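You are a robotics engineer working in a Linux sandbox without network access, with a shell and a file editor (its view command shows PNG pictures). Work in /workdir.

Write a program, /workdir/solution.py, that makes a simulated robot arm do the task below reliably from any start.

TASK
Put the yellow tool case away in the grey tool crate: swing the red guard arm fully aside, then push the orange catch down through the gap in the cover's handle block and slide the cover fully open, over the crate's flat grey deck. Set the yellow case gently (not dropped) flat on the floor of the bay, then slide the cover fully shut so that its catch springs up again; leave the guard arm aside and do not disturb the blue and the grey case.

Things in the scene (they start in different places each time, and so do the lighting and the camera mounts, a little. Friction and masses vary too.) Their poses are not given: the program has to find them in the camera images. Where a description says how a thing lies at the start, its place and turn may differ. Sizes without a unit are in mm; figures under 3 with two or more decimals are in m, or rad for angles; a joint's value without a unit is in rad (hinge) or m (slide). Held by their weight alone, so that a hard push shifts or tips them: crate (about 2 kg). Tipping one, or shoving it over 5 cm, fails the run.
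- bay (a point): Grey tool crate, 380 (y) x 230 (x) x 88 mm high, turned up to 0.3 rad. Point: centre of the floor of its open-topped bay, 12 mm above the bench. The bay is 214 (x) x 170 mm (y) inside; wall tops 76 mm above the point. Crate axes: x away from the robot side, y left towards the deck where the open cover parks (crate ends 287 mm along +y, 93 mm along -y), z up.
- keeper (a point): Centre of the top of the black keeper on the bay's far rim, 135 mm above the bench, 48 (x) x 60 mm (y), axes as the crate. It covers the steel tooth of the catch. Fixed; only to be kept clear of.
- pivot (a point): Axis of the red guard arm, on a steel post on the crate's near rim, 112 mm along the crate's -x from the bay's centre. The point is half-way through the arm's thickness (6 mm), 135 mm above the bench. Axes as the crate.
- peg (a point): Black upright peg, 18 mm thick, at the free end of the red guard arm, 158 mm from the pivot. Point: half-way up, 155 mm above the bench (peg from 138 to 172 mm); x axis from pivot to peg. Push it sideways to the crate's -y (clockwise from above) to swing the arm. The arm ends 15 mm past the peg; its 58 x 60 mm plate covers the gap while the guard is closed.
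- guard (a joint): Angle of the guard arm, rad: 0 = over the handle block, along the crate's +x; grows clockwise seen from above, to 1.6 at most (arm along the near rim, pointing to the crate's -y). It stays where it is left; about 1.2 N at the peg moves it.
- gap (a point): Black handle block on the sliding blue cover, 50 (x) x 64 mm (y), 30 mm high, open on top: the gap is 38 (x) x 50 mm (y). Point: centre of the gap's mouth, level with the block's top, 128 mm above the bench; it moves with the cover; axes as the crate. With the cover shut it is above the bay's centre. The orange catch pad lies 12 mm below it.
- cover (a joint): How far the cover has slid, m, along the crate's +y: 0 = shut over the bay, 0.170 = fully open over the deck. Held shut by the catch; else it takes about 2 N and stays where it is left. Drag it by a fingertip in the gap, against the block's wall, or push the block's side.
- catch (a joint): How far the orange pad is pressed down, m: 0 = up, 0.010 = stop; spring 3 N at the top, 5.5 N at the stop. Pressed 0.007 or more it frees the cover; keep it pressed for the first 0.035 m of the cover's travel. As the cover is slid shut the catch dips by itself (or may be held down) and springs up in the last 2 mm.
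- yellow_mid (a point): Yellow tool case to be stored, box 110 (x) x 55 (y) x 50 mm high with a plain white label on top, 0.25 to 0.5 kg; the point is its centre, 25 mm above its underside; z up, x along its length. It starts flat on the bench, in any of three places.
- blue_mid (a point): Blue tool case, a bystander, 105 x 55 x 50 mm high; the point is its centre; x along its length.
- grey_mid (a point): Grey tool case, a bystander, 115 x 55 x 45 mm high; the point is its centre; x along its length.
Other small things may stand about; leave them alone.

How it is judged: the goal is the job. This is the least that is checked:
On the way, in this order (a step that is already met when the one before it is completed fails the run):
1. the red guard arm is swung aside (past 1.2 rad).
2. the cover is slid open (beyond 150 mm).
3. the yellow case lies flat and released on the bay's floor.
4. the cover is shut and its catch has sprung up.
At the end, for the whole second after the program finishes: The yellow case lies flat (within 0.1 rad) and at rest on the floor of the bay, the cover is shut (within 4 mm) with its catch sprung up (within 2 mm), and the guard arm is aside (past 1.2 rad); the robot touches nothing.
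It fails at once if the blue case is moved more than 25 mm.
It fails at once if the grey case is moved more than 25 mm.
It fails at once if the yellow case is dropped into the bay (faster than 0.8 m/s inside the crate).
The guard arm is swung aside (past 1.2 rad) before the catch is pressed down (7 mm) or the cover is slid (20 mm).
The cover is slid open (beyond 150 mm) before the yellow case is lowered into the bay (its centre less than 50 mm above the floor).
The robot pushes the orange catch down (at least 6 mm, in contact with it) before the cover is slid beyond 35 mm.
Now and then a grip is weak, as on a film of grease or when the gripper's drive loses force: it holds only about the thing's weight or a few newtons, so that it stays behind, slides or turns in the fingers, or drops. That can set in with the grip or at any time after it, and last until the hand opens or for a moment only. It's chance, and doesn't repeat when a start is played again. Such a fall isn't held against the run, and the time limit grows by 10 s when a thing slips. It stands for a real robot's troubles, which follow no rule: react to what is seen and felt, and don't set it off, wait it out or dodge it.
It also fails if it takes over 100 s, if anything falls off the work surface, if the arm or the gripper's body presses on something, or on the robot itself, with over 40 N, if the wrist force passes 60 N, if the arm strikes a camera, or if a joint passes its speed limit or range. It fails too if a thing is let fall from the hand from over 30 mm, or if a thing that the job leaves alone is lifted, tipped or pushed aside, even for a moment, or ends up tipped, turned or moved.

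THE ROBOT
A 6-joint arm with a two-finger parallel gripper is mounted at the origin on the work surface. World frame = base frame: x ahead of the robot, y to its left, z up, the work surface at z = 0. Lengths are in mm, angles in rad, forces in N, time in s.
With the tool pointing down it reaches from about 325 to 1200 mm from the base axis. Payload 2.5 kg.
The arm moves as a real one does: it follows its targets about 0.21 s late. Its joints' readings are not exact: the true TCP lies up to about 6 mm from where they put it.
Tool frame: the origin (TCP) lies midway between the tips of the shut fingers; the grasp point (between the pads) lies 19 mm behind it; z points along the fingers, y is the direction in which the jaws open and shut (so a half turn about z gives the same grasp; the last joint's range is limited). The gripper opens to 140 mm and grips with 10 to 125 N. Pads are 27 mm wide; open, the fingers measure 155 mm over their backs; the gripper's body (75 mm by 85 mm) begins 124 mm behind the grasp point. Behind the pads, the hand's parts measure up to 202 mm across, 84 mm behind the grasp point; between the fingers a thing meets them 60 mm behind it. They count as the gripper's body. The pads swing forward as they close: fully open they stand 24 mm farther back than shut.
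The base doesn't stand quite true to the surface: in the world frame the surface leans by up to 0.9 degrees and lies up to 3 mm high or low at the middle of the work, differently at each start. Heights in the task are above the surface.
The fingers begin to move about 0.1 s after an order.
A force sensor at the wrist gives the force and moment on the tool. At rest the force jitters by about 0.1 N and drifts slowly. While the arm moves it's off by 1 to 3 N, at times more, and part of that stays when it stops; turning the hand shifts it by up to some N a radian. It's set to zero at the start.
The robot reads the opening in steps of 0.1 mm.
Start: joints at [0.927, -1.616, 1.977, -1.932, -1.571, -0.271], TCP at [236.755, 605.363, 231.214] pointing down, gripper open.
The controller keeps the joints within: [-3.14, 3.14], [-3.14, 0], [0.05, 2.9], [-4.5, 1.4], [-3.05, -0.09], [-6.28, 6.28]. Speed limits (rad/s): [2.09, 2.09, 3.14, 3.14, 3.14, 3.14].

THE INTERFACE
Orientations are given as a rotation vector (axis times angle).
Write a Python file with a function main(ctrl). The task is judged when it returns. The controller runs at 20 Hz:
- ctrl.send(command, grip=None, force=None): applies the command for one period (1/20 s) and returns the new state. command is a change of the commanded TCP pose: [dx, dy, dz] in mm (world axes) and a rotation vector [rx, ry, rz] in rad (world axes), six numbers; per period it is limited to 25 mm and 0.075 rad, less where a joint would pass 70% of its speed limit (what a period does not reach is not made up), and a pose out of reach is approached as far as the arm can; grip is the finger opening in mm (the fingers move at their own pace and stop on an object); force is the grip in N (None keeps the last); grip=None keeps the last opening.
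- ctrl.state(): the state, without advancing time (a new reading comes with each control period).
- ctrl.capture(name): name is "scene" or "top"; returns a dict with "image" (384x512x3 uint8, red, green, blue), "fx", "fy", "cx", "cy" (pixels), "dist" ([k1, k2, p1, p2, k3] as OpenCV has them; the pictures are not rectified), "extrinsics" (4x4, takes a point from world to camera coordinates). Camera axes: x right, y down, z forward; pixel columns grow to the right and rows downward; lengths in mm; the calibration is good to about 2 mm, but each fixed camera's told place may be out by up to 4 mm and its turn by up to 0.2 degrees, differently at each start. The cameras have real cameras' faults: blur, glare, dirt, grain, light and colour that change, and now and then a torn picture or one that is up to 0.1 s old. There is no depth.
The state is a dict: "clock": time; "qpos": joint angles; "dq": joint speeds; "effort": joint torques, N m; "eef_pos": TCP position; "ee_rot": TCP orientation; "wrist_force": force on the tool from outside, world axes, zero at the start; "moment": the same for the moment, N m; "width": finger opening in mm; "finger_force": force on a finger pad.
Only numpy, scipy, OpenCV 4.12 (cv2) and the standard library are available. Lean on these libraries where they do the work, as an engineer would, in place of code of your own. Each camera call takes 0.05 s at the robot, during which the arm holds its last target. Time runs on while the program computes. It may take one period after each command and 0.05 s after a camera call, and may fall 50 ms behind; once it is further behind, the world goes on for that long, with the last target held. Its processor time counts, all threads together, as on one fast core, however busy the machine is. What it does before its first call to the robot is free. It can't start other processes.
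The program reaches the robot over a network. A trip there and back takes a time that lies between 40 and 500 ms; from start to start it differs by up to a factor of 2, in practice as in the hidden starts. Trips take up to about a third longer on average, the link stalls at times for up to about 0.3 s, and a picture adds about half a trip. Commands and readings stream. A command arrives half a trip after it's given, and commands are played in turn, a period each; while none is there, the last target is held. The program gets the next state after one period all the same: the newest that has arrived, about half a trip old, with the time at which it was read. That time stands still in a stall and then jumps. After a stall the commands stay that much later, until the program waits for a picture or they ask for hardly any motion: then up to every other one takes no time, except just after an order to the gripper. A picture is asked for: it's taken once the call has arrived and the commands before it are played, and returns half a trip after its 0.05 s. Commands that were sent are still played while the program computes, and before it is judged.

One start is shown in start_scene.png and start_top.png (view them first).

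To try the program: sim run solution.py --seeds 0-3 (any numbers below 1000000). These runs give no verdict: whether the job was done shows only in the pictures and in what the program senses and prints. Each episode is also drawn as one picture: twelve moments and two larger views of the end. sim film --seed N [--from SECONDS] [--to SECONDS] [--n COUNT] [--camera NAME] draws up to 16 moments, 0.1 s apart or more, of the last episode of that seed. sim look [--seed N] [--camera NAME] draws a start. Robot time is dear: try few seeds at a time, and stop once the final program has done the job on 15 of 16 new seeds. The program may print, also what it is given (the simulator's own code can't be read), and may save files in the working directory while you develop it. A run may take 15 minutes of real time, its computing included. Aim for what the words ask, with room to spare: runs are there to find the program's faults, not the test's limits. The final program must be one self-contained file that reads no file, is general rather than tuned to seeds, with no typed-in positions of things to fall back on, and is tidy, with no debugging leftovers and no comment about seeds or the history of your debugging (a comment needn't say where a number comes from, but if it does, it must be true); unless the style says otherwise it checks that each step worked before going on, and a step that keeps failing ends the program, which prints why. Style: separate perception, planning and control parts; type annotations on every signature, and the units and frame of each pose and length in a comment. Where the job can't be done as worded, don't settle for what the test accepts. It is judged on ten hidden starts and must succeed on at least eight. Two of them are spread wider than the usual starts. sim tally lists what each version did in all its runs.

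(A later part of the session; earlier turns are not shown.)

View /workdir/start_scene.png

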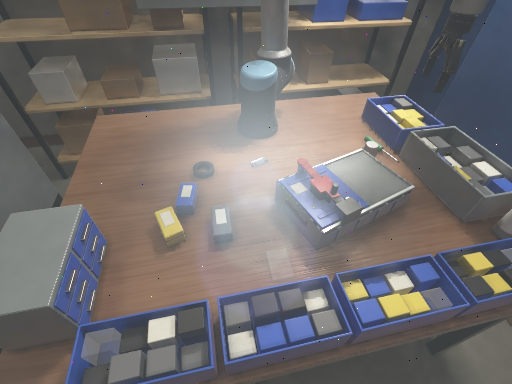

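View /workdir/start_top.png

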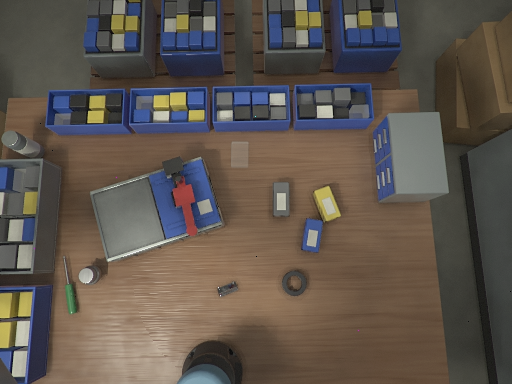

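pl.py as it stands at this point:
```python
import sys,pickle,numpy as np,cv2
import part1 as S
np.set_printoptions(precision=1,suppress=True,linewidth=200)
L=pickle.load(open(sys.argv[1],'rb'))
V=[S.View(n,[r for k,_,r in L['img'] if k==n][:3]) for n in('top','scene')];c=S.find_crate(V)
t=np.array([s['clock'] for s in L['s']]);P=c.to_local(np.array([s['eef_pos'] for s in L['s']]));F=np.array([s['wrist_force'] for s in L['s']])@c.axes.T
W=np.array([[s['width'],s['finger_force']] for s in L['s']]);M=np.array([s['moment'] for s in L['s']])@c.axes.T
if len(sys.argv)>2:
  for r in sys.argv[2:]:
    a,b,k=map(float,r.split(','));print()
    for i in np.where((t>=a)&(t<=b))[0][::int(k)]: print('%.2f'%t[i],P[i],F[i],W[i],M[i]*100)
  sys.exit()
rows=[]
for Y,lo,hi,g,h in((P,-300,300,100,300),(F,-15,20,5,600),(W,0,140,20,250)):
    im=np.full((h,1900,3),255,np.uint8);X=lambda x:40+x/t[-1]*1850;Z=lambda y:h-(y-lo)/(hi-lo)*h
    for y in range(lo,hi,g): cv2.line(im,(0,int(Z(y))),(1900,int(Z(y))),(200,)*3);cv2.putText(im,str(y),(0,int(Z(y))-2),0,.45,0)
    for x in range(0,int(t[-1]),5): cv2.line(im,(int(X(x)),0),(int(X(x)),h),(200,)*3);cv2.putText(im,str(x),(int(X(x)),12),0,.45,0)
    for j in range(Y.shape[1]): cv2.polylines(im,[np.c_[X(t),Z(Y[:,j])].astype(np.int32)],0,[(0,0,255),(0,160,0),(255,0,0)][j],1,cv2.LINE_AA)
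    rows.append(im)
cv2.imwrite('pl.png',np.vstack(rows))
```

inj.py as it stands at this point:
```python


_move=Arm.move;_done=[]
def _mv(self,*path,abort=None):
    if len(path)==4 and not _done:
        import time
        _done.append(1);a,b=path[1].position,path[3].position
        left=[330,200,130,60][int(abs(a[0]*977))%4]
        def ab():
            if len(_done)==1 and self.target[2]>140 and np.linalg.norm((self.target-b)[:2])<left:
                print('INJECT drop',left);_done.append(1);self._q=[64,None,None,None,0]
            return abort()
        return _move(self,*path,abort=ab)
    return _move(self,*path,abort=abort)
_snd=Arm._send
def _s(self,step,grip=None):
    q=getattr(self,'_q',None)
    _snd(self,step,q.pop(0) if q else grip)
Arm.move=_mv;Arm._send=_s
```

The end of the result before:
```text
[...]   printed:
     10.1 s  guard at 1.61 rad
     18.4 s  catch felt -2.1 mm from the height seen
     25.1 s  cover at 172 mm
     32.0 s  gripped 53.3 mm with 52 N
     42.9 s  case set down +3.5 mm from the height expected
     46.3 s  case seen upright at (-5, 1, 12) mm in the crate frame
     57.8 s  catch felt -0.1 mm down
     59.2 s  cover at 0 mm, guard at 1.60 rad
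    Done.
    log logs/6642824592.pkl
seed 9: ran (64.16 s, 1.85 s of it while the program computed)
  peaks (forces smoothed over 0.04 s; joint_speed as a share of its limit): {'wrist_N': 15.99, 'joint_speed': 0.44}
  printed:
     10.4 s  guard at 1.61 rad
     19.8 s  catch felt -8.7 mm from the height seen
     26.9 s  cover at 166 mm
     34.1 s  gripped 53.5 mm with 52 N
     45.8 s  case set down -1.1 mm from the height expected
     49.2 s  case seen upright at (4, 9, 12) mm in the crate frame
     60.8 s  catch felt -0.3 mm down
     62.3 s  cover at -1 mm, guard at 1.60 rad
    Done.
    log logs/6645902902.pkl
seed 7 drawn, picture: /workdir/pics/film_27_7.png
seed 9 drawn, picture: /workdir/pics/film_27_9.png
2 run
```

```bash
cd /workdir; sed -i 's/len(path)==4 and not _done/len(path)==5 and abort and not _done/' inj.py; cat solution.py inj.py wrap.py > dev_drop.py; sim run dev_drop.py --seeds 7,9
```

```text
seed 7: stopped at 110.01 s: out of time (110.01 s, 3.8 s of it while the program computed)
  peaks (forces smoothed over 0.04 s; joint_speed as a share of its limit): {'wrist_N': 33.23, 'joint_speed': 0.51}
  printed:
     10.1 s  guard at 1.63 rad
     18.5 s  catch felt -2.1 mm from the height seen
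     25.3 s  cover at 172 mm
     32.1 s  gripped 53.3 mm with 52 N
    INJECT drop 200
     35.2 s  the case slipped from the fingers
     37.3 s  case seen fallen over at (17, -114, 1) mm in the crate frame
     50.9 s  gripped 108.6 mm with 57 N
     58.6 s  case moved to a clear spot
     61.2 s  gripped 108.5 mm with 55 N
     66.9 s  case rolled over
     72.2 s  gripped 53.3 mm with 52 N
     73.2 s  the case slipped from the fingers
     75.6 s  case seen upright at (63, -285, -2) mm in the crate frame
     83.7 s  gripped 54.1 mm with 33 N
     85.5 s  gripped 54.7 mm with 12 N
     87.3 s  gripped 53.4 mm with 52 N
     97.1 s  case set down +2.2 mm from the height expected
    100.5 s  case seen upright at (-5, 1, 12) mm in the crate frame
seed 9: ran (92.11 s, 2.92 s of it while the program computed)
  peaks (forces smoothed over 0.04 s; joint_speed as a share of its limit): {'wrist_N': 19.05, 'joint_speed': 0.55}
  printed:
     10.4 s  guard at 1.61 rad
     19.6 s  catch felt -8.4 mm from the height seen
     26.5 s  cover at 166 mm
     33.7 s  gripped 53.5 mm with 52 N
    INJECT drop 330
     36.5 s  the case slipped from the fingers
     38.6 s  case seen upright at (25, -330, 0) mm in the crate frame
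     51.1 s  gripped 108.6 mm with 55 N
     57.0 s  case moved to a clear spot
     63.5 s  gripped 53.5 mm with 52 N
     73.9 s  case set down -0.2 mm from the height expected
     77.3 s  case seen upright at (-1, 6, 12) mm in the crate frame
     88.8 s  catch felt 0.2 mm down
     90.3 s  cover at -1 mm, guard at 1.60 rad
    Done.
    log logs/7075786600.pkl
seed 7 drawn, picture: /workdir/pics/film_29_7.png
seed 9 drawn, picture: /workdir/pics/film_29_9.png
2 run
```

```bash
cd /workdir; ls -t logs | head -3; sim film --seed 7 --from 44 --to 76 --n 16; python3 pl.py logs/7075786600.pkl
```

View /workdir/pl.png

```text
7075786600.pkl
6645902902.pkl
6642824592.pkl
picture: /workdir/pics/part_0_7.png
```

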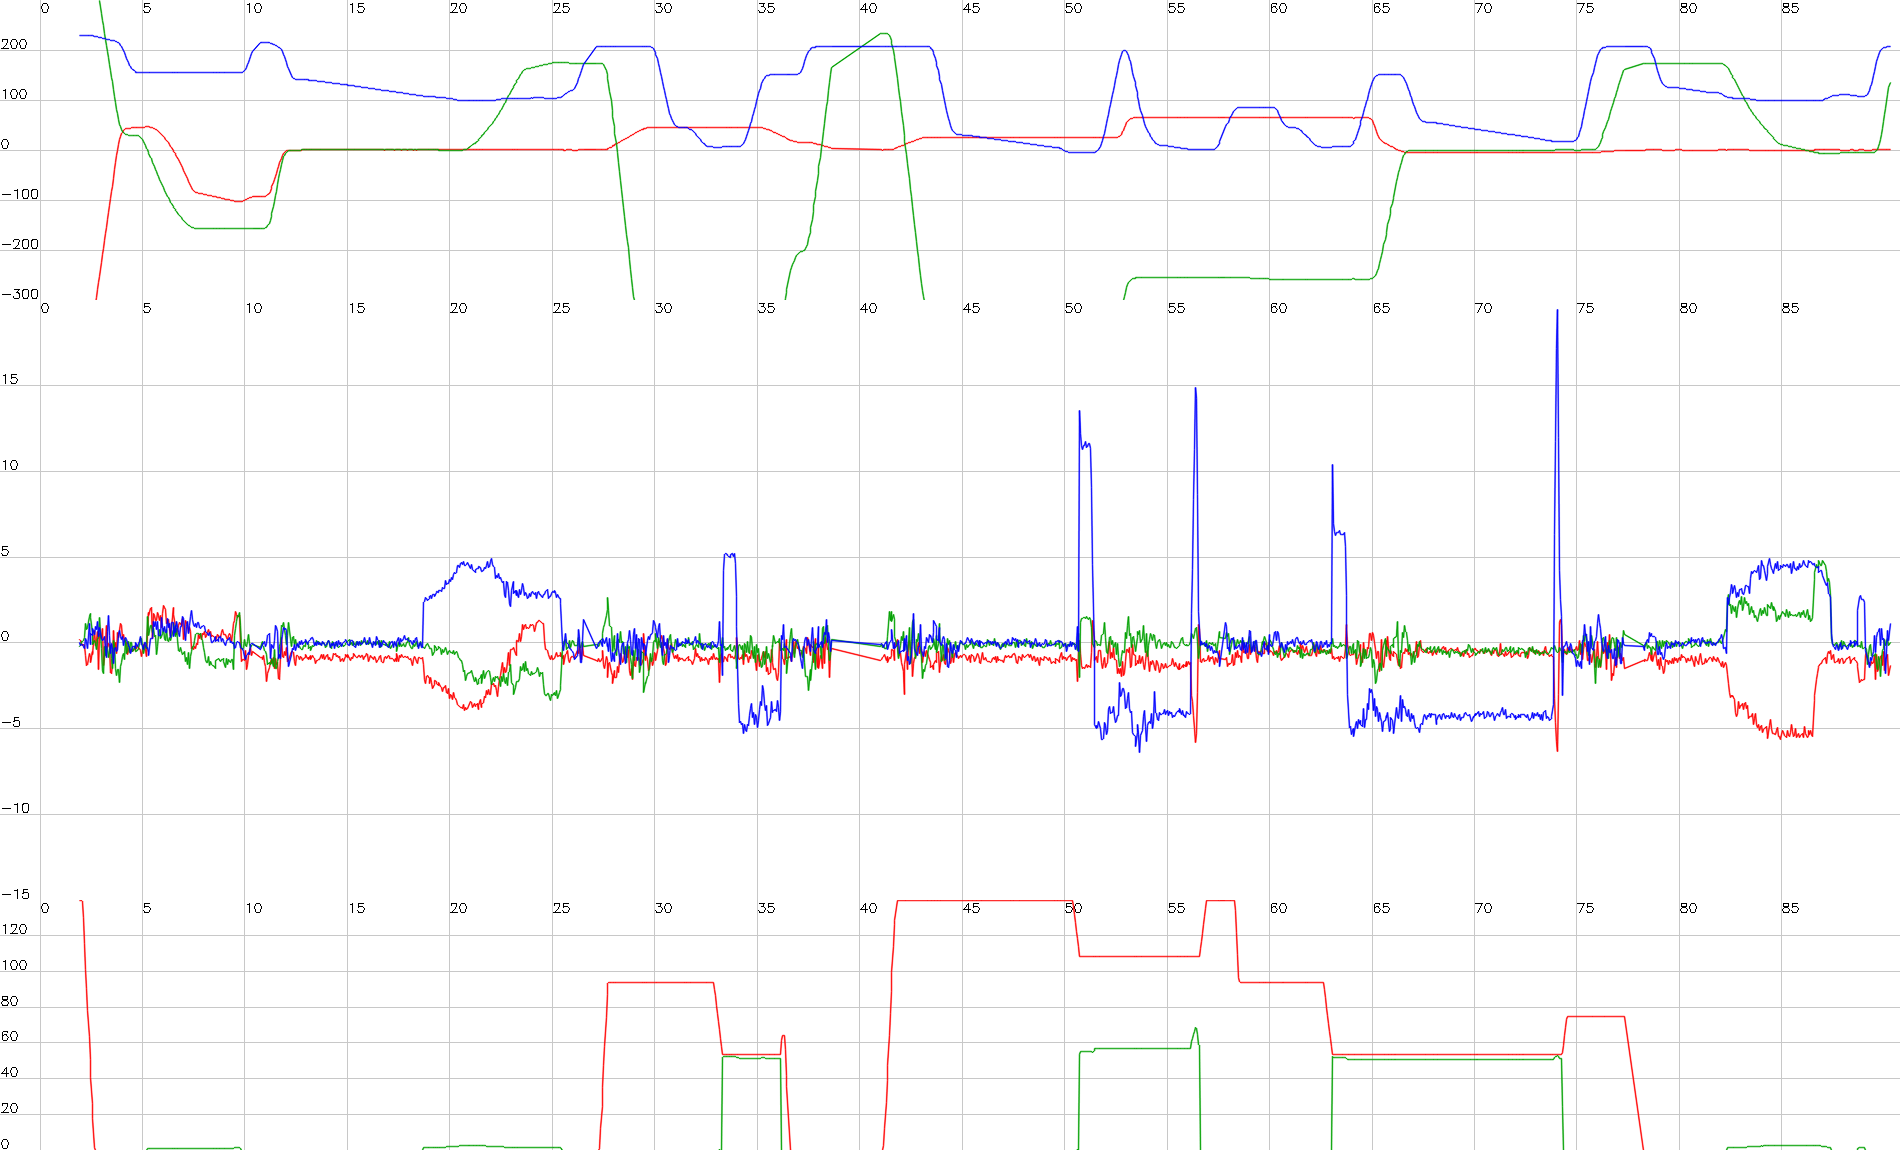

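View /workdir/pics/part_0_7.png

```bash
cd /workdir; wc -l solution.py; awk 'length>100{print FILENAME":"FNR}' solution.py; sed -n '/^# -* control/,/def case_lost/p' solution.py
```

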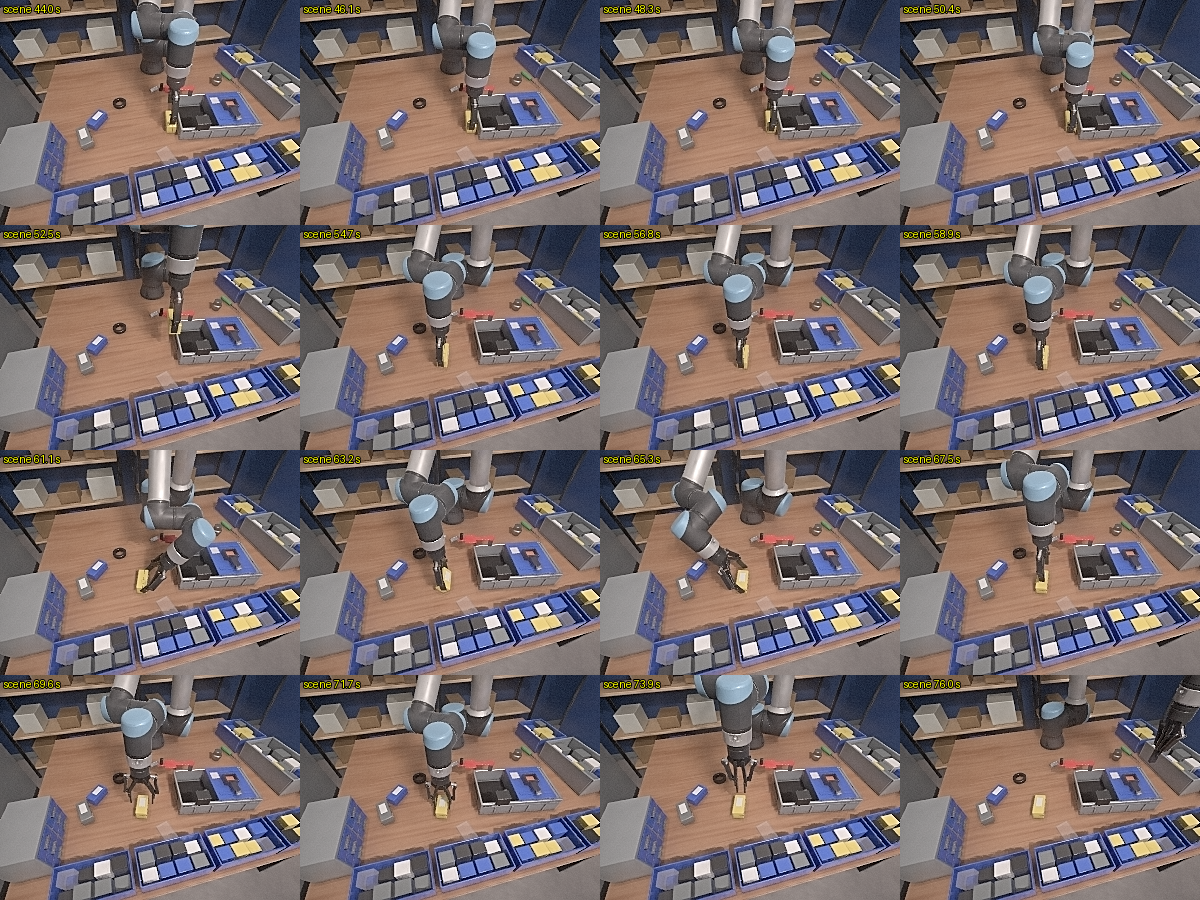

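```text
1082 solution.py
solution.py:431
solution.py:698
solution.py:828
# ------------------------------------------------------------------- control

PERIOD = 0.05  # s
TURN_RATE = 1.2  # rad/s
TILT_RATE = 0.7  # rad/s
SMOOTHING = np.hanning(11)[1:-1] / np.hanning(11).sum()  # rounds off starts, stops and corners
STIFF_LEAD = 2.1  # mm that the target may lead the arm towards something rigid
SOFT_LEAD = 3.5  # mm, the same towards something that gives way
TOUCH = 0.5  # N on a finger pad that counts as contact
GRIP_FORCE = 50.0  # N
SAG = 38.0  # mm that the case can hang lower after sliding or turning in the fingers
GAP_SEARCH = ((0, 0), (9, 0), (-9, 0), (0, 9), (0, -9))  # mm, crate x and y
ATTEMPTS = 3


class Arm:
    """Streams motions to the robot and keeps track of the commanded pose."""

    def __init__(self, ctrl: Any) -> None:
        self._ctrl = ctrl
        self.state = ctrl.state()
        self.target = self.position  # commanded TCP, mm, world
        self.yaw = self._measured_yaw()  # commanded, rad
        self.tilt = 0.0  # commanded, rad

    @property
    def position(self) -> Array:
        """Measured TCP, mm, world."""
        return np.array(self.state["eef_pos"], float)

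    @property
    def force(self) -> Array:
        """Force on the tool, N, world."""
        return np.array(self.state["wrist_force"], float)

    @property
    def pad_force(self) -> float:
        """Force on a finger pad, N."""
        return float(self.state["finger_force"])

    def _measured_yaw(self) -> float:
        x_axis = Rotation.from_rotvec(self.state["ee_rot"]).as_matrix()[:, 0]
        return float(np.arctan2(x_axis[1], x_axis[0]))

    def _send(self, step: Array, grip: float | None = None) -> None:
        """One period: step is x, y, z (mm, world), yaw and tilt (rad); grip the opening (mm)."""
        before = Rotation.from_euler("ZY", [self.yaw, self.tilt])
        self.target = self.target + step[:3]
        self.yaw += step[3]
        self.tilt += step[4]
        turn = Rotation.from_euler("ZY", [self.yaw, self.tilt]) * before.inv()
        self.state = self._ctrl.send([*step[:3], *turn.as_rotvec()], grip=grip,
                                     force=None if grip is None else GRIP_FORCE)

    def look(self, shots: int = 1) -> list[View]:
        """The top and the scene view, in that order."""
        return [View(name, [self._ctrl.capture(name) for _ in range(shots)])
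                for name in CAMERA_SIGMA]

    def wait(self, seconds: float) -> Array:
        """Holds still; gives the mean wrist force (N, world) of the last periods."""
        forces, until = [self.force], self.state["clock"] + seconds
        while len(forces) <= seconds / PERIOD or self.state["clock"] < until - PERIOD:
            self._send(np.zeros(5))
            forces.append(self.force)
        return np.mean(forces[-4:], axis=0)

    def grip(self, opening: float) -> None:
        """Orders a finger opening (mm)."""
        self._send(np.zeros(5), opening)

    def ease_fingers(self, opening: float) -> None:
        """Brings the fingers to an opening (mm) slowly, so that they knock nothing."""
        width = self.state["width"]
        for step in np.linspace(width, opening, int(abs(opening - width) / 5.0) + 2)[1:]:
            self.grip(step)

    def settle(self) -> None:
        """Waits until the arm has caught up; if it can't, takes its pose as the commanded one."""
        for _ in range(30):
            if np.linalg.norm(self.target - self.position) < 1.0:
                return
            self._send(np.zeros(5))
        if np.linalg.norm(self.target - self.position) > 3.0:
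            self.target, self.yaw = self.position, self._measured_yaw()

    def move(self, *path: Waypoint, abort: Callable[[], bool] | None = None) -> bool:
        """Runs smoothly through the waypoints; brakes and gives False once abort() holds."""
        pose, steps, clock = np.r_[self.target, self.yaw, self.tilt], [np.zeros(5)], [0.0]
        for point in path:
            leg = np.r_[point.position, point.yaw, point.tilt] - pose - steps[-1]
            steps.append(steps[-1] + leg)
            clock.append(clock[-1] + max(np.linalg.norm(leg[:3]) / point.speed,
                                         abs(leg[3]) / TURN_RATE, abs(leg[4]) / TILT_RATE, 1e-3))
        ticks = np.linspace(0.0, clock[-1], int(clock[-1] / PERIOD) + 2)
        for step in np.column_stack([np.convolve(np.diff(np.interp(ticks, clock, axis)), SMOOTHING)
                                     for axis in np.transpose(steps)]):
            self._send(step)
            if abort is not None and abort():
                for share in (0.75, 0.5, 0.25):
                    self._send(share * step)
                return False
        return True

    def shifted(self, offset: Array, speed: float = FAST) -> Waypoint:
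        """The waypoint at an offset (mm, world) from the commanded pose."""
        return Waypoint(self.target + offset, self.yaw, speed, self.tilt)

    def creep(self, direction: Array, distance: float, lead: float,
              felt: Callable[[], bool]) -> bool:
        """Feels its way up to distance (mm) along a world direction; tells whether felt() held.

        The target never leads the measured position by more than lead (mm), which bounds
        the force of a contact however late the network reports it.
        """
        start = self.target
        for _ in range(int(20 * distance / lead) + 30):
            if felt():
                return True
            reached = (self.position - start) @ direction
            if reached > distance - 0.7:
                break
            allowed = min(distance, reached + lead) - (self.target - start) @ direction
            self._send(np.r_[direction * np.clip(allowed, 0.0, lead / 6), 0.0, 0.0])
        return False

    def descend(self, distance: float, lead: float, felt: Callable[[], bool]) -> bool:
        """Creeps down up to distance (mm) and, on contact, stays at the height where it was felt."""
        if not self.creep(-UP, distance, lead, felt):
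            return False
        self._send(np.r_[(self.position - self.target) * UP, 0.0, 0.0])
        return True

    def resistance(self, direction: Array, limit: float) -> Callable[[], bool]:
        """A test for limit N more force against the world direction than there is now."""
        rest = self.wait(0.15)
        return lambda: bool((rest - self.force) @ direction > limit)

    def touch_down(self, distance: float) -> bool:
        """Lowers empty fingers up to distance (mm); tells whether they met something."""
        blocked = self.resistance(-UP, 6.0)
        return self.descend(distance, STIFF_LEAD, lambda: self.pad_force > TOUCH or blocked())


class Job:
    """The steps of the task, each checked before the next."""

    def __init__(self, arm: Arm) -> None:
        self.arm = arm
        for _ in range(ATTEMPTS):
            views = arm.look(3)
            crate, case = find_crate(views), find_case(views, yellowness, YELLOW_SIZE)
            if crate is not None and case is not None:
                break
        else:
            raise StepFailed("the crate or the yellow case is not to be seen")
        self.seen = crate  # the crate frame as the cameras place it
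        self.crate = crate  # the same as the arm finds it, once it has touched the catch
        self.guard = read_guard(views, crate)  # rad
        self.case = case  # the yellow case as last seen
        self.obstacles = self.survey(views)
        self.held_width = 0.0  # mm between the faces last gripped
        self.open_gap_y = COVER_TRAVEL  # mm, crate y of the gap with the cover open
        self.free_force = arm.force  # N, world: the wrist's reading just before entering the gap

    def report(self, message: str) -> None:
        print(f"{self.arm.state['clock']:5.1f} s  {message}")

    def survey(self, views: Sequence[View]) -> Obstacles:
        """The things around the yellow case."""
        others = find_bystanders(views)
        clutter = tinted_spots(views, greyness, 0.25, 12.0, [self.case, *others], 15.0)
        furniture = tinted_spots(views, blueness, 0.1, 30.0, [self.case, *others], 25.0)
        off_crate = self.seen.to_local(at_height(clutter, 0.0))[:, 1] < -BAY_HALF[1] - 10.0
        return Obstacles(np.vstack([clutter[off_crate], *map(footprint, others)]),
                         np.vstack([furniture, crate_footprint(self.seen)]))

    def case_for_arm(self) -> Case:
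        """The yellow case as last seen, corrected by the height error felt at the catch."""
        error = (self.crate.origin - self.seen.origin) * UP
        return Case(self.case.frame.moved(error), self.case.size)

    def rise(self) -> Waypoint:
        """The waypoint straight above the hand at travel height."""
        return self.arm.shifted(UP * (TRAVEL_Z - self.crate.to_local(self.arm.target)[2]), 200.0)

    def swing_guard(self) -> None:
        """Pushes the peg round its arc, feeling for the stop at the end."""
        arm, crate = self.arm, self.crate
        near_stop = GUARD_STOP - 0.08
        arm.grip(0.0)
        for _ in range(ATTEMPTS):
            behind = self.guard - 0.15
            arm.move(beside_peg(crate, behind, TRAVEL_Z, 1.3 * FAST),
                     beside_peg(crate, behind, PEG_PUSH_Z, 100.0))
            arm.move(*(beside_peg(crate, angle, PEG_PUSH_Z, 100.0)
                       for angle in np.linspace(behind, near_stop, 30)),
                     abort=lambda: arm.pad_force > 8.0)
            pushing: list[float] = []

            def at_stop() -> bool:
                pushing.append(arm.pad_force)
                return pushing[-1] > max(float(np.median(pushing)), 0.6) + 0.4
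            onward = -guard_frame(crate, GUARD_STOP).axes[1]
            arm.creep(onward, 20.0, SOFT_LEAD, at_stop)
            arm.move(arm.shifted(-8.0 * onward, 80.0),
                     arm.shifted(-12.0 * onward + (TRAVEL_Z - PEG_PUSH_Z) * UP, 150.0))
            self.guard = read_guard(arm.look(), self.seen)
            self.report(f"guard at {self.guard:.2f} rad")
            if self.guard > GUARD_STOP - 0.15:
                return
        raise StepFailed("the guard arm does not swing aside")

    def step_aside(self, x: float, y: float) -> None:
        """Lifts the fingertips off the handle block and takes them to crate x, y (mm)."""
        self.arm.move(self.arm.shifted(5.0 * UP, 50.0))
        height = self.crate.to_local(self.arm.target)[2]
        self.arm.move(Waypoint(self.crate.to_world([x, y, height]), self.arm.yaw, 50.0))

    def find_catch(self) -> None:
        """Lowers the fingertips through the gap onto the catch and corrects the crate frame."""
        arm = self.arm
        arm.move(on_cover_line(self.crate, 0.0, TRAVEL_Z - 15.0),
                 on_cover_line(self.crate, 0.0, BLOCK_Z + 12.0, 150.0))
        for x, y in GAP_SEARCH:
            if x or y:
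                self.step_aside(x, y)
            arm.settle()
            solid = arm.resistance(-UP, 10.0)
            self.free_force = arm.wait(0.15)
            if not arm.touch_down(38.0):
                break
            touched = Frame(np.append(arm.target[:2], arm.position[2] - CATCH_UP_Z), self.crate.yaw)
            if not arm.descend(4.0, STIFF_LEAD, solid):
                self.report(f"catch felt {touched.origin[2] - self.seen.origin[2]:+.1f} mm "
                            "from the height seen")
                self.crate = touched
                return
            self.report("met the handle block instead of the catch")
        raise StepFailed("the catch is not to be found in the gap")

    def drag_cover(self, goal: float) -> None:
        """Drags the cover until the fingertips are at crate y = goal (mm), stopping at a jam."""
        arm, crate = self.arm, self.crate
        for attempt in range(2):
            drag = [0.0] * 5  # N

            def jammed() -> bool:
                drag.append((arm.force - self.free_force) @ crate.axes[1])
                return bool(abs(np.mean(drag[-5:])) > 5.0 + 2.0 * attempt)
            if arm.move(*plan_drag(crate, crate.to_local(arm.target)[1], goal), abort=jammed):
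                return
            self.report("the cover resists")
            arm.wait(0.5)
        raise StepFailed("the cover is jammed")

    def drag_to_stop(self, sign: float, distance: float, limit: float) -> None:
        """Drags the cover along sign * crate y, up to distance (mm), until it takes limit N more."""
        arm, direction = self.arm, sign * self.crate.axes[1]
        drag: list[float] = []

        def at_stop() -> bool:
            drag.append(-arm.force @ direction)
            return len(drag) > 8 and bool(np.mean(drag[-2:]) > np.median(drag[:12]) + limit)
        arm.creep(direction, distance, SOFT_LEAD, at_stop)

    def open_cover(self) -> None:
        """Presses the catch and drags the cover by the gap to its far stop."""
        self.find_catch()
        arm, crate = self.arm, self.crate
        arm.move(on_cover_line(crate, 0.0, PRESSED_Z, 30.0))
        arm.settle()
        self.drag_cover(COVER_TRAVEL - 6.0)
        self.drag_to_stop(1.0, 28.0, 1.6)
        self.open_gap_y = (COVER_TRAVEL + crate.to_local(arm.target)[1]) / 2
        arm.move(arm.shifted(7.0 * UP - 0.5 * crate.axes[1], 40.0),
                 on_cover_line(crate, self.open_gap_y, BLOCK_Z, 60.0))
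        for y in (self.open_gap_y, -COVER_TRAVEL):  # the arm may hide the cover from one place
            arm.move(on_cover_line(crate, y, TRAVEL_Z, 200.0))
            slide = read_cover(arm.look(), self.seen)
            self.report(f"cover at {slide:.0f} mm")
            if slide > COVER_TRAVEL - 12.0:
                return
        raise StepFailed("the cover does not slide open")

    def case_lost(self) -> bool:
```

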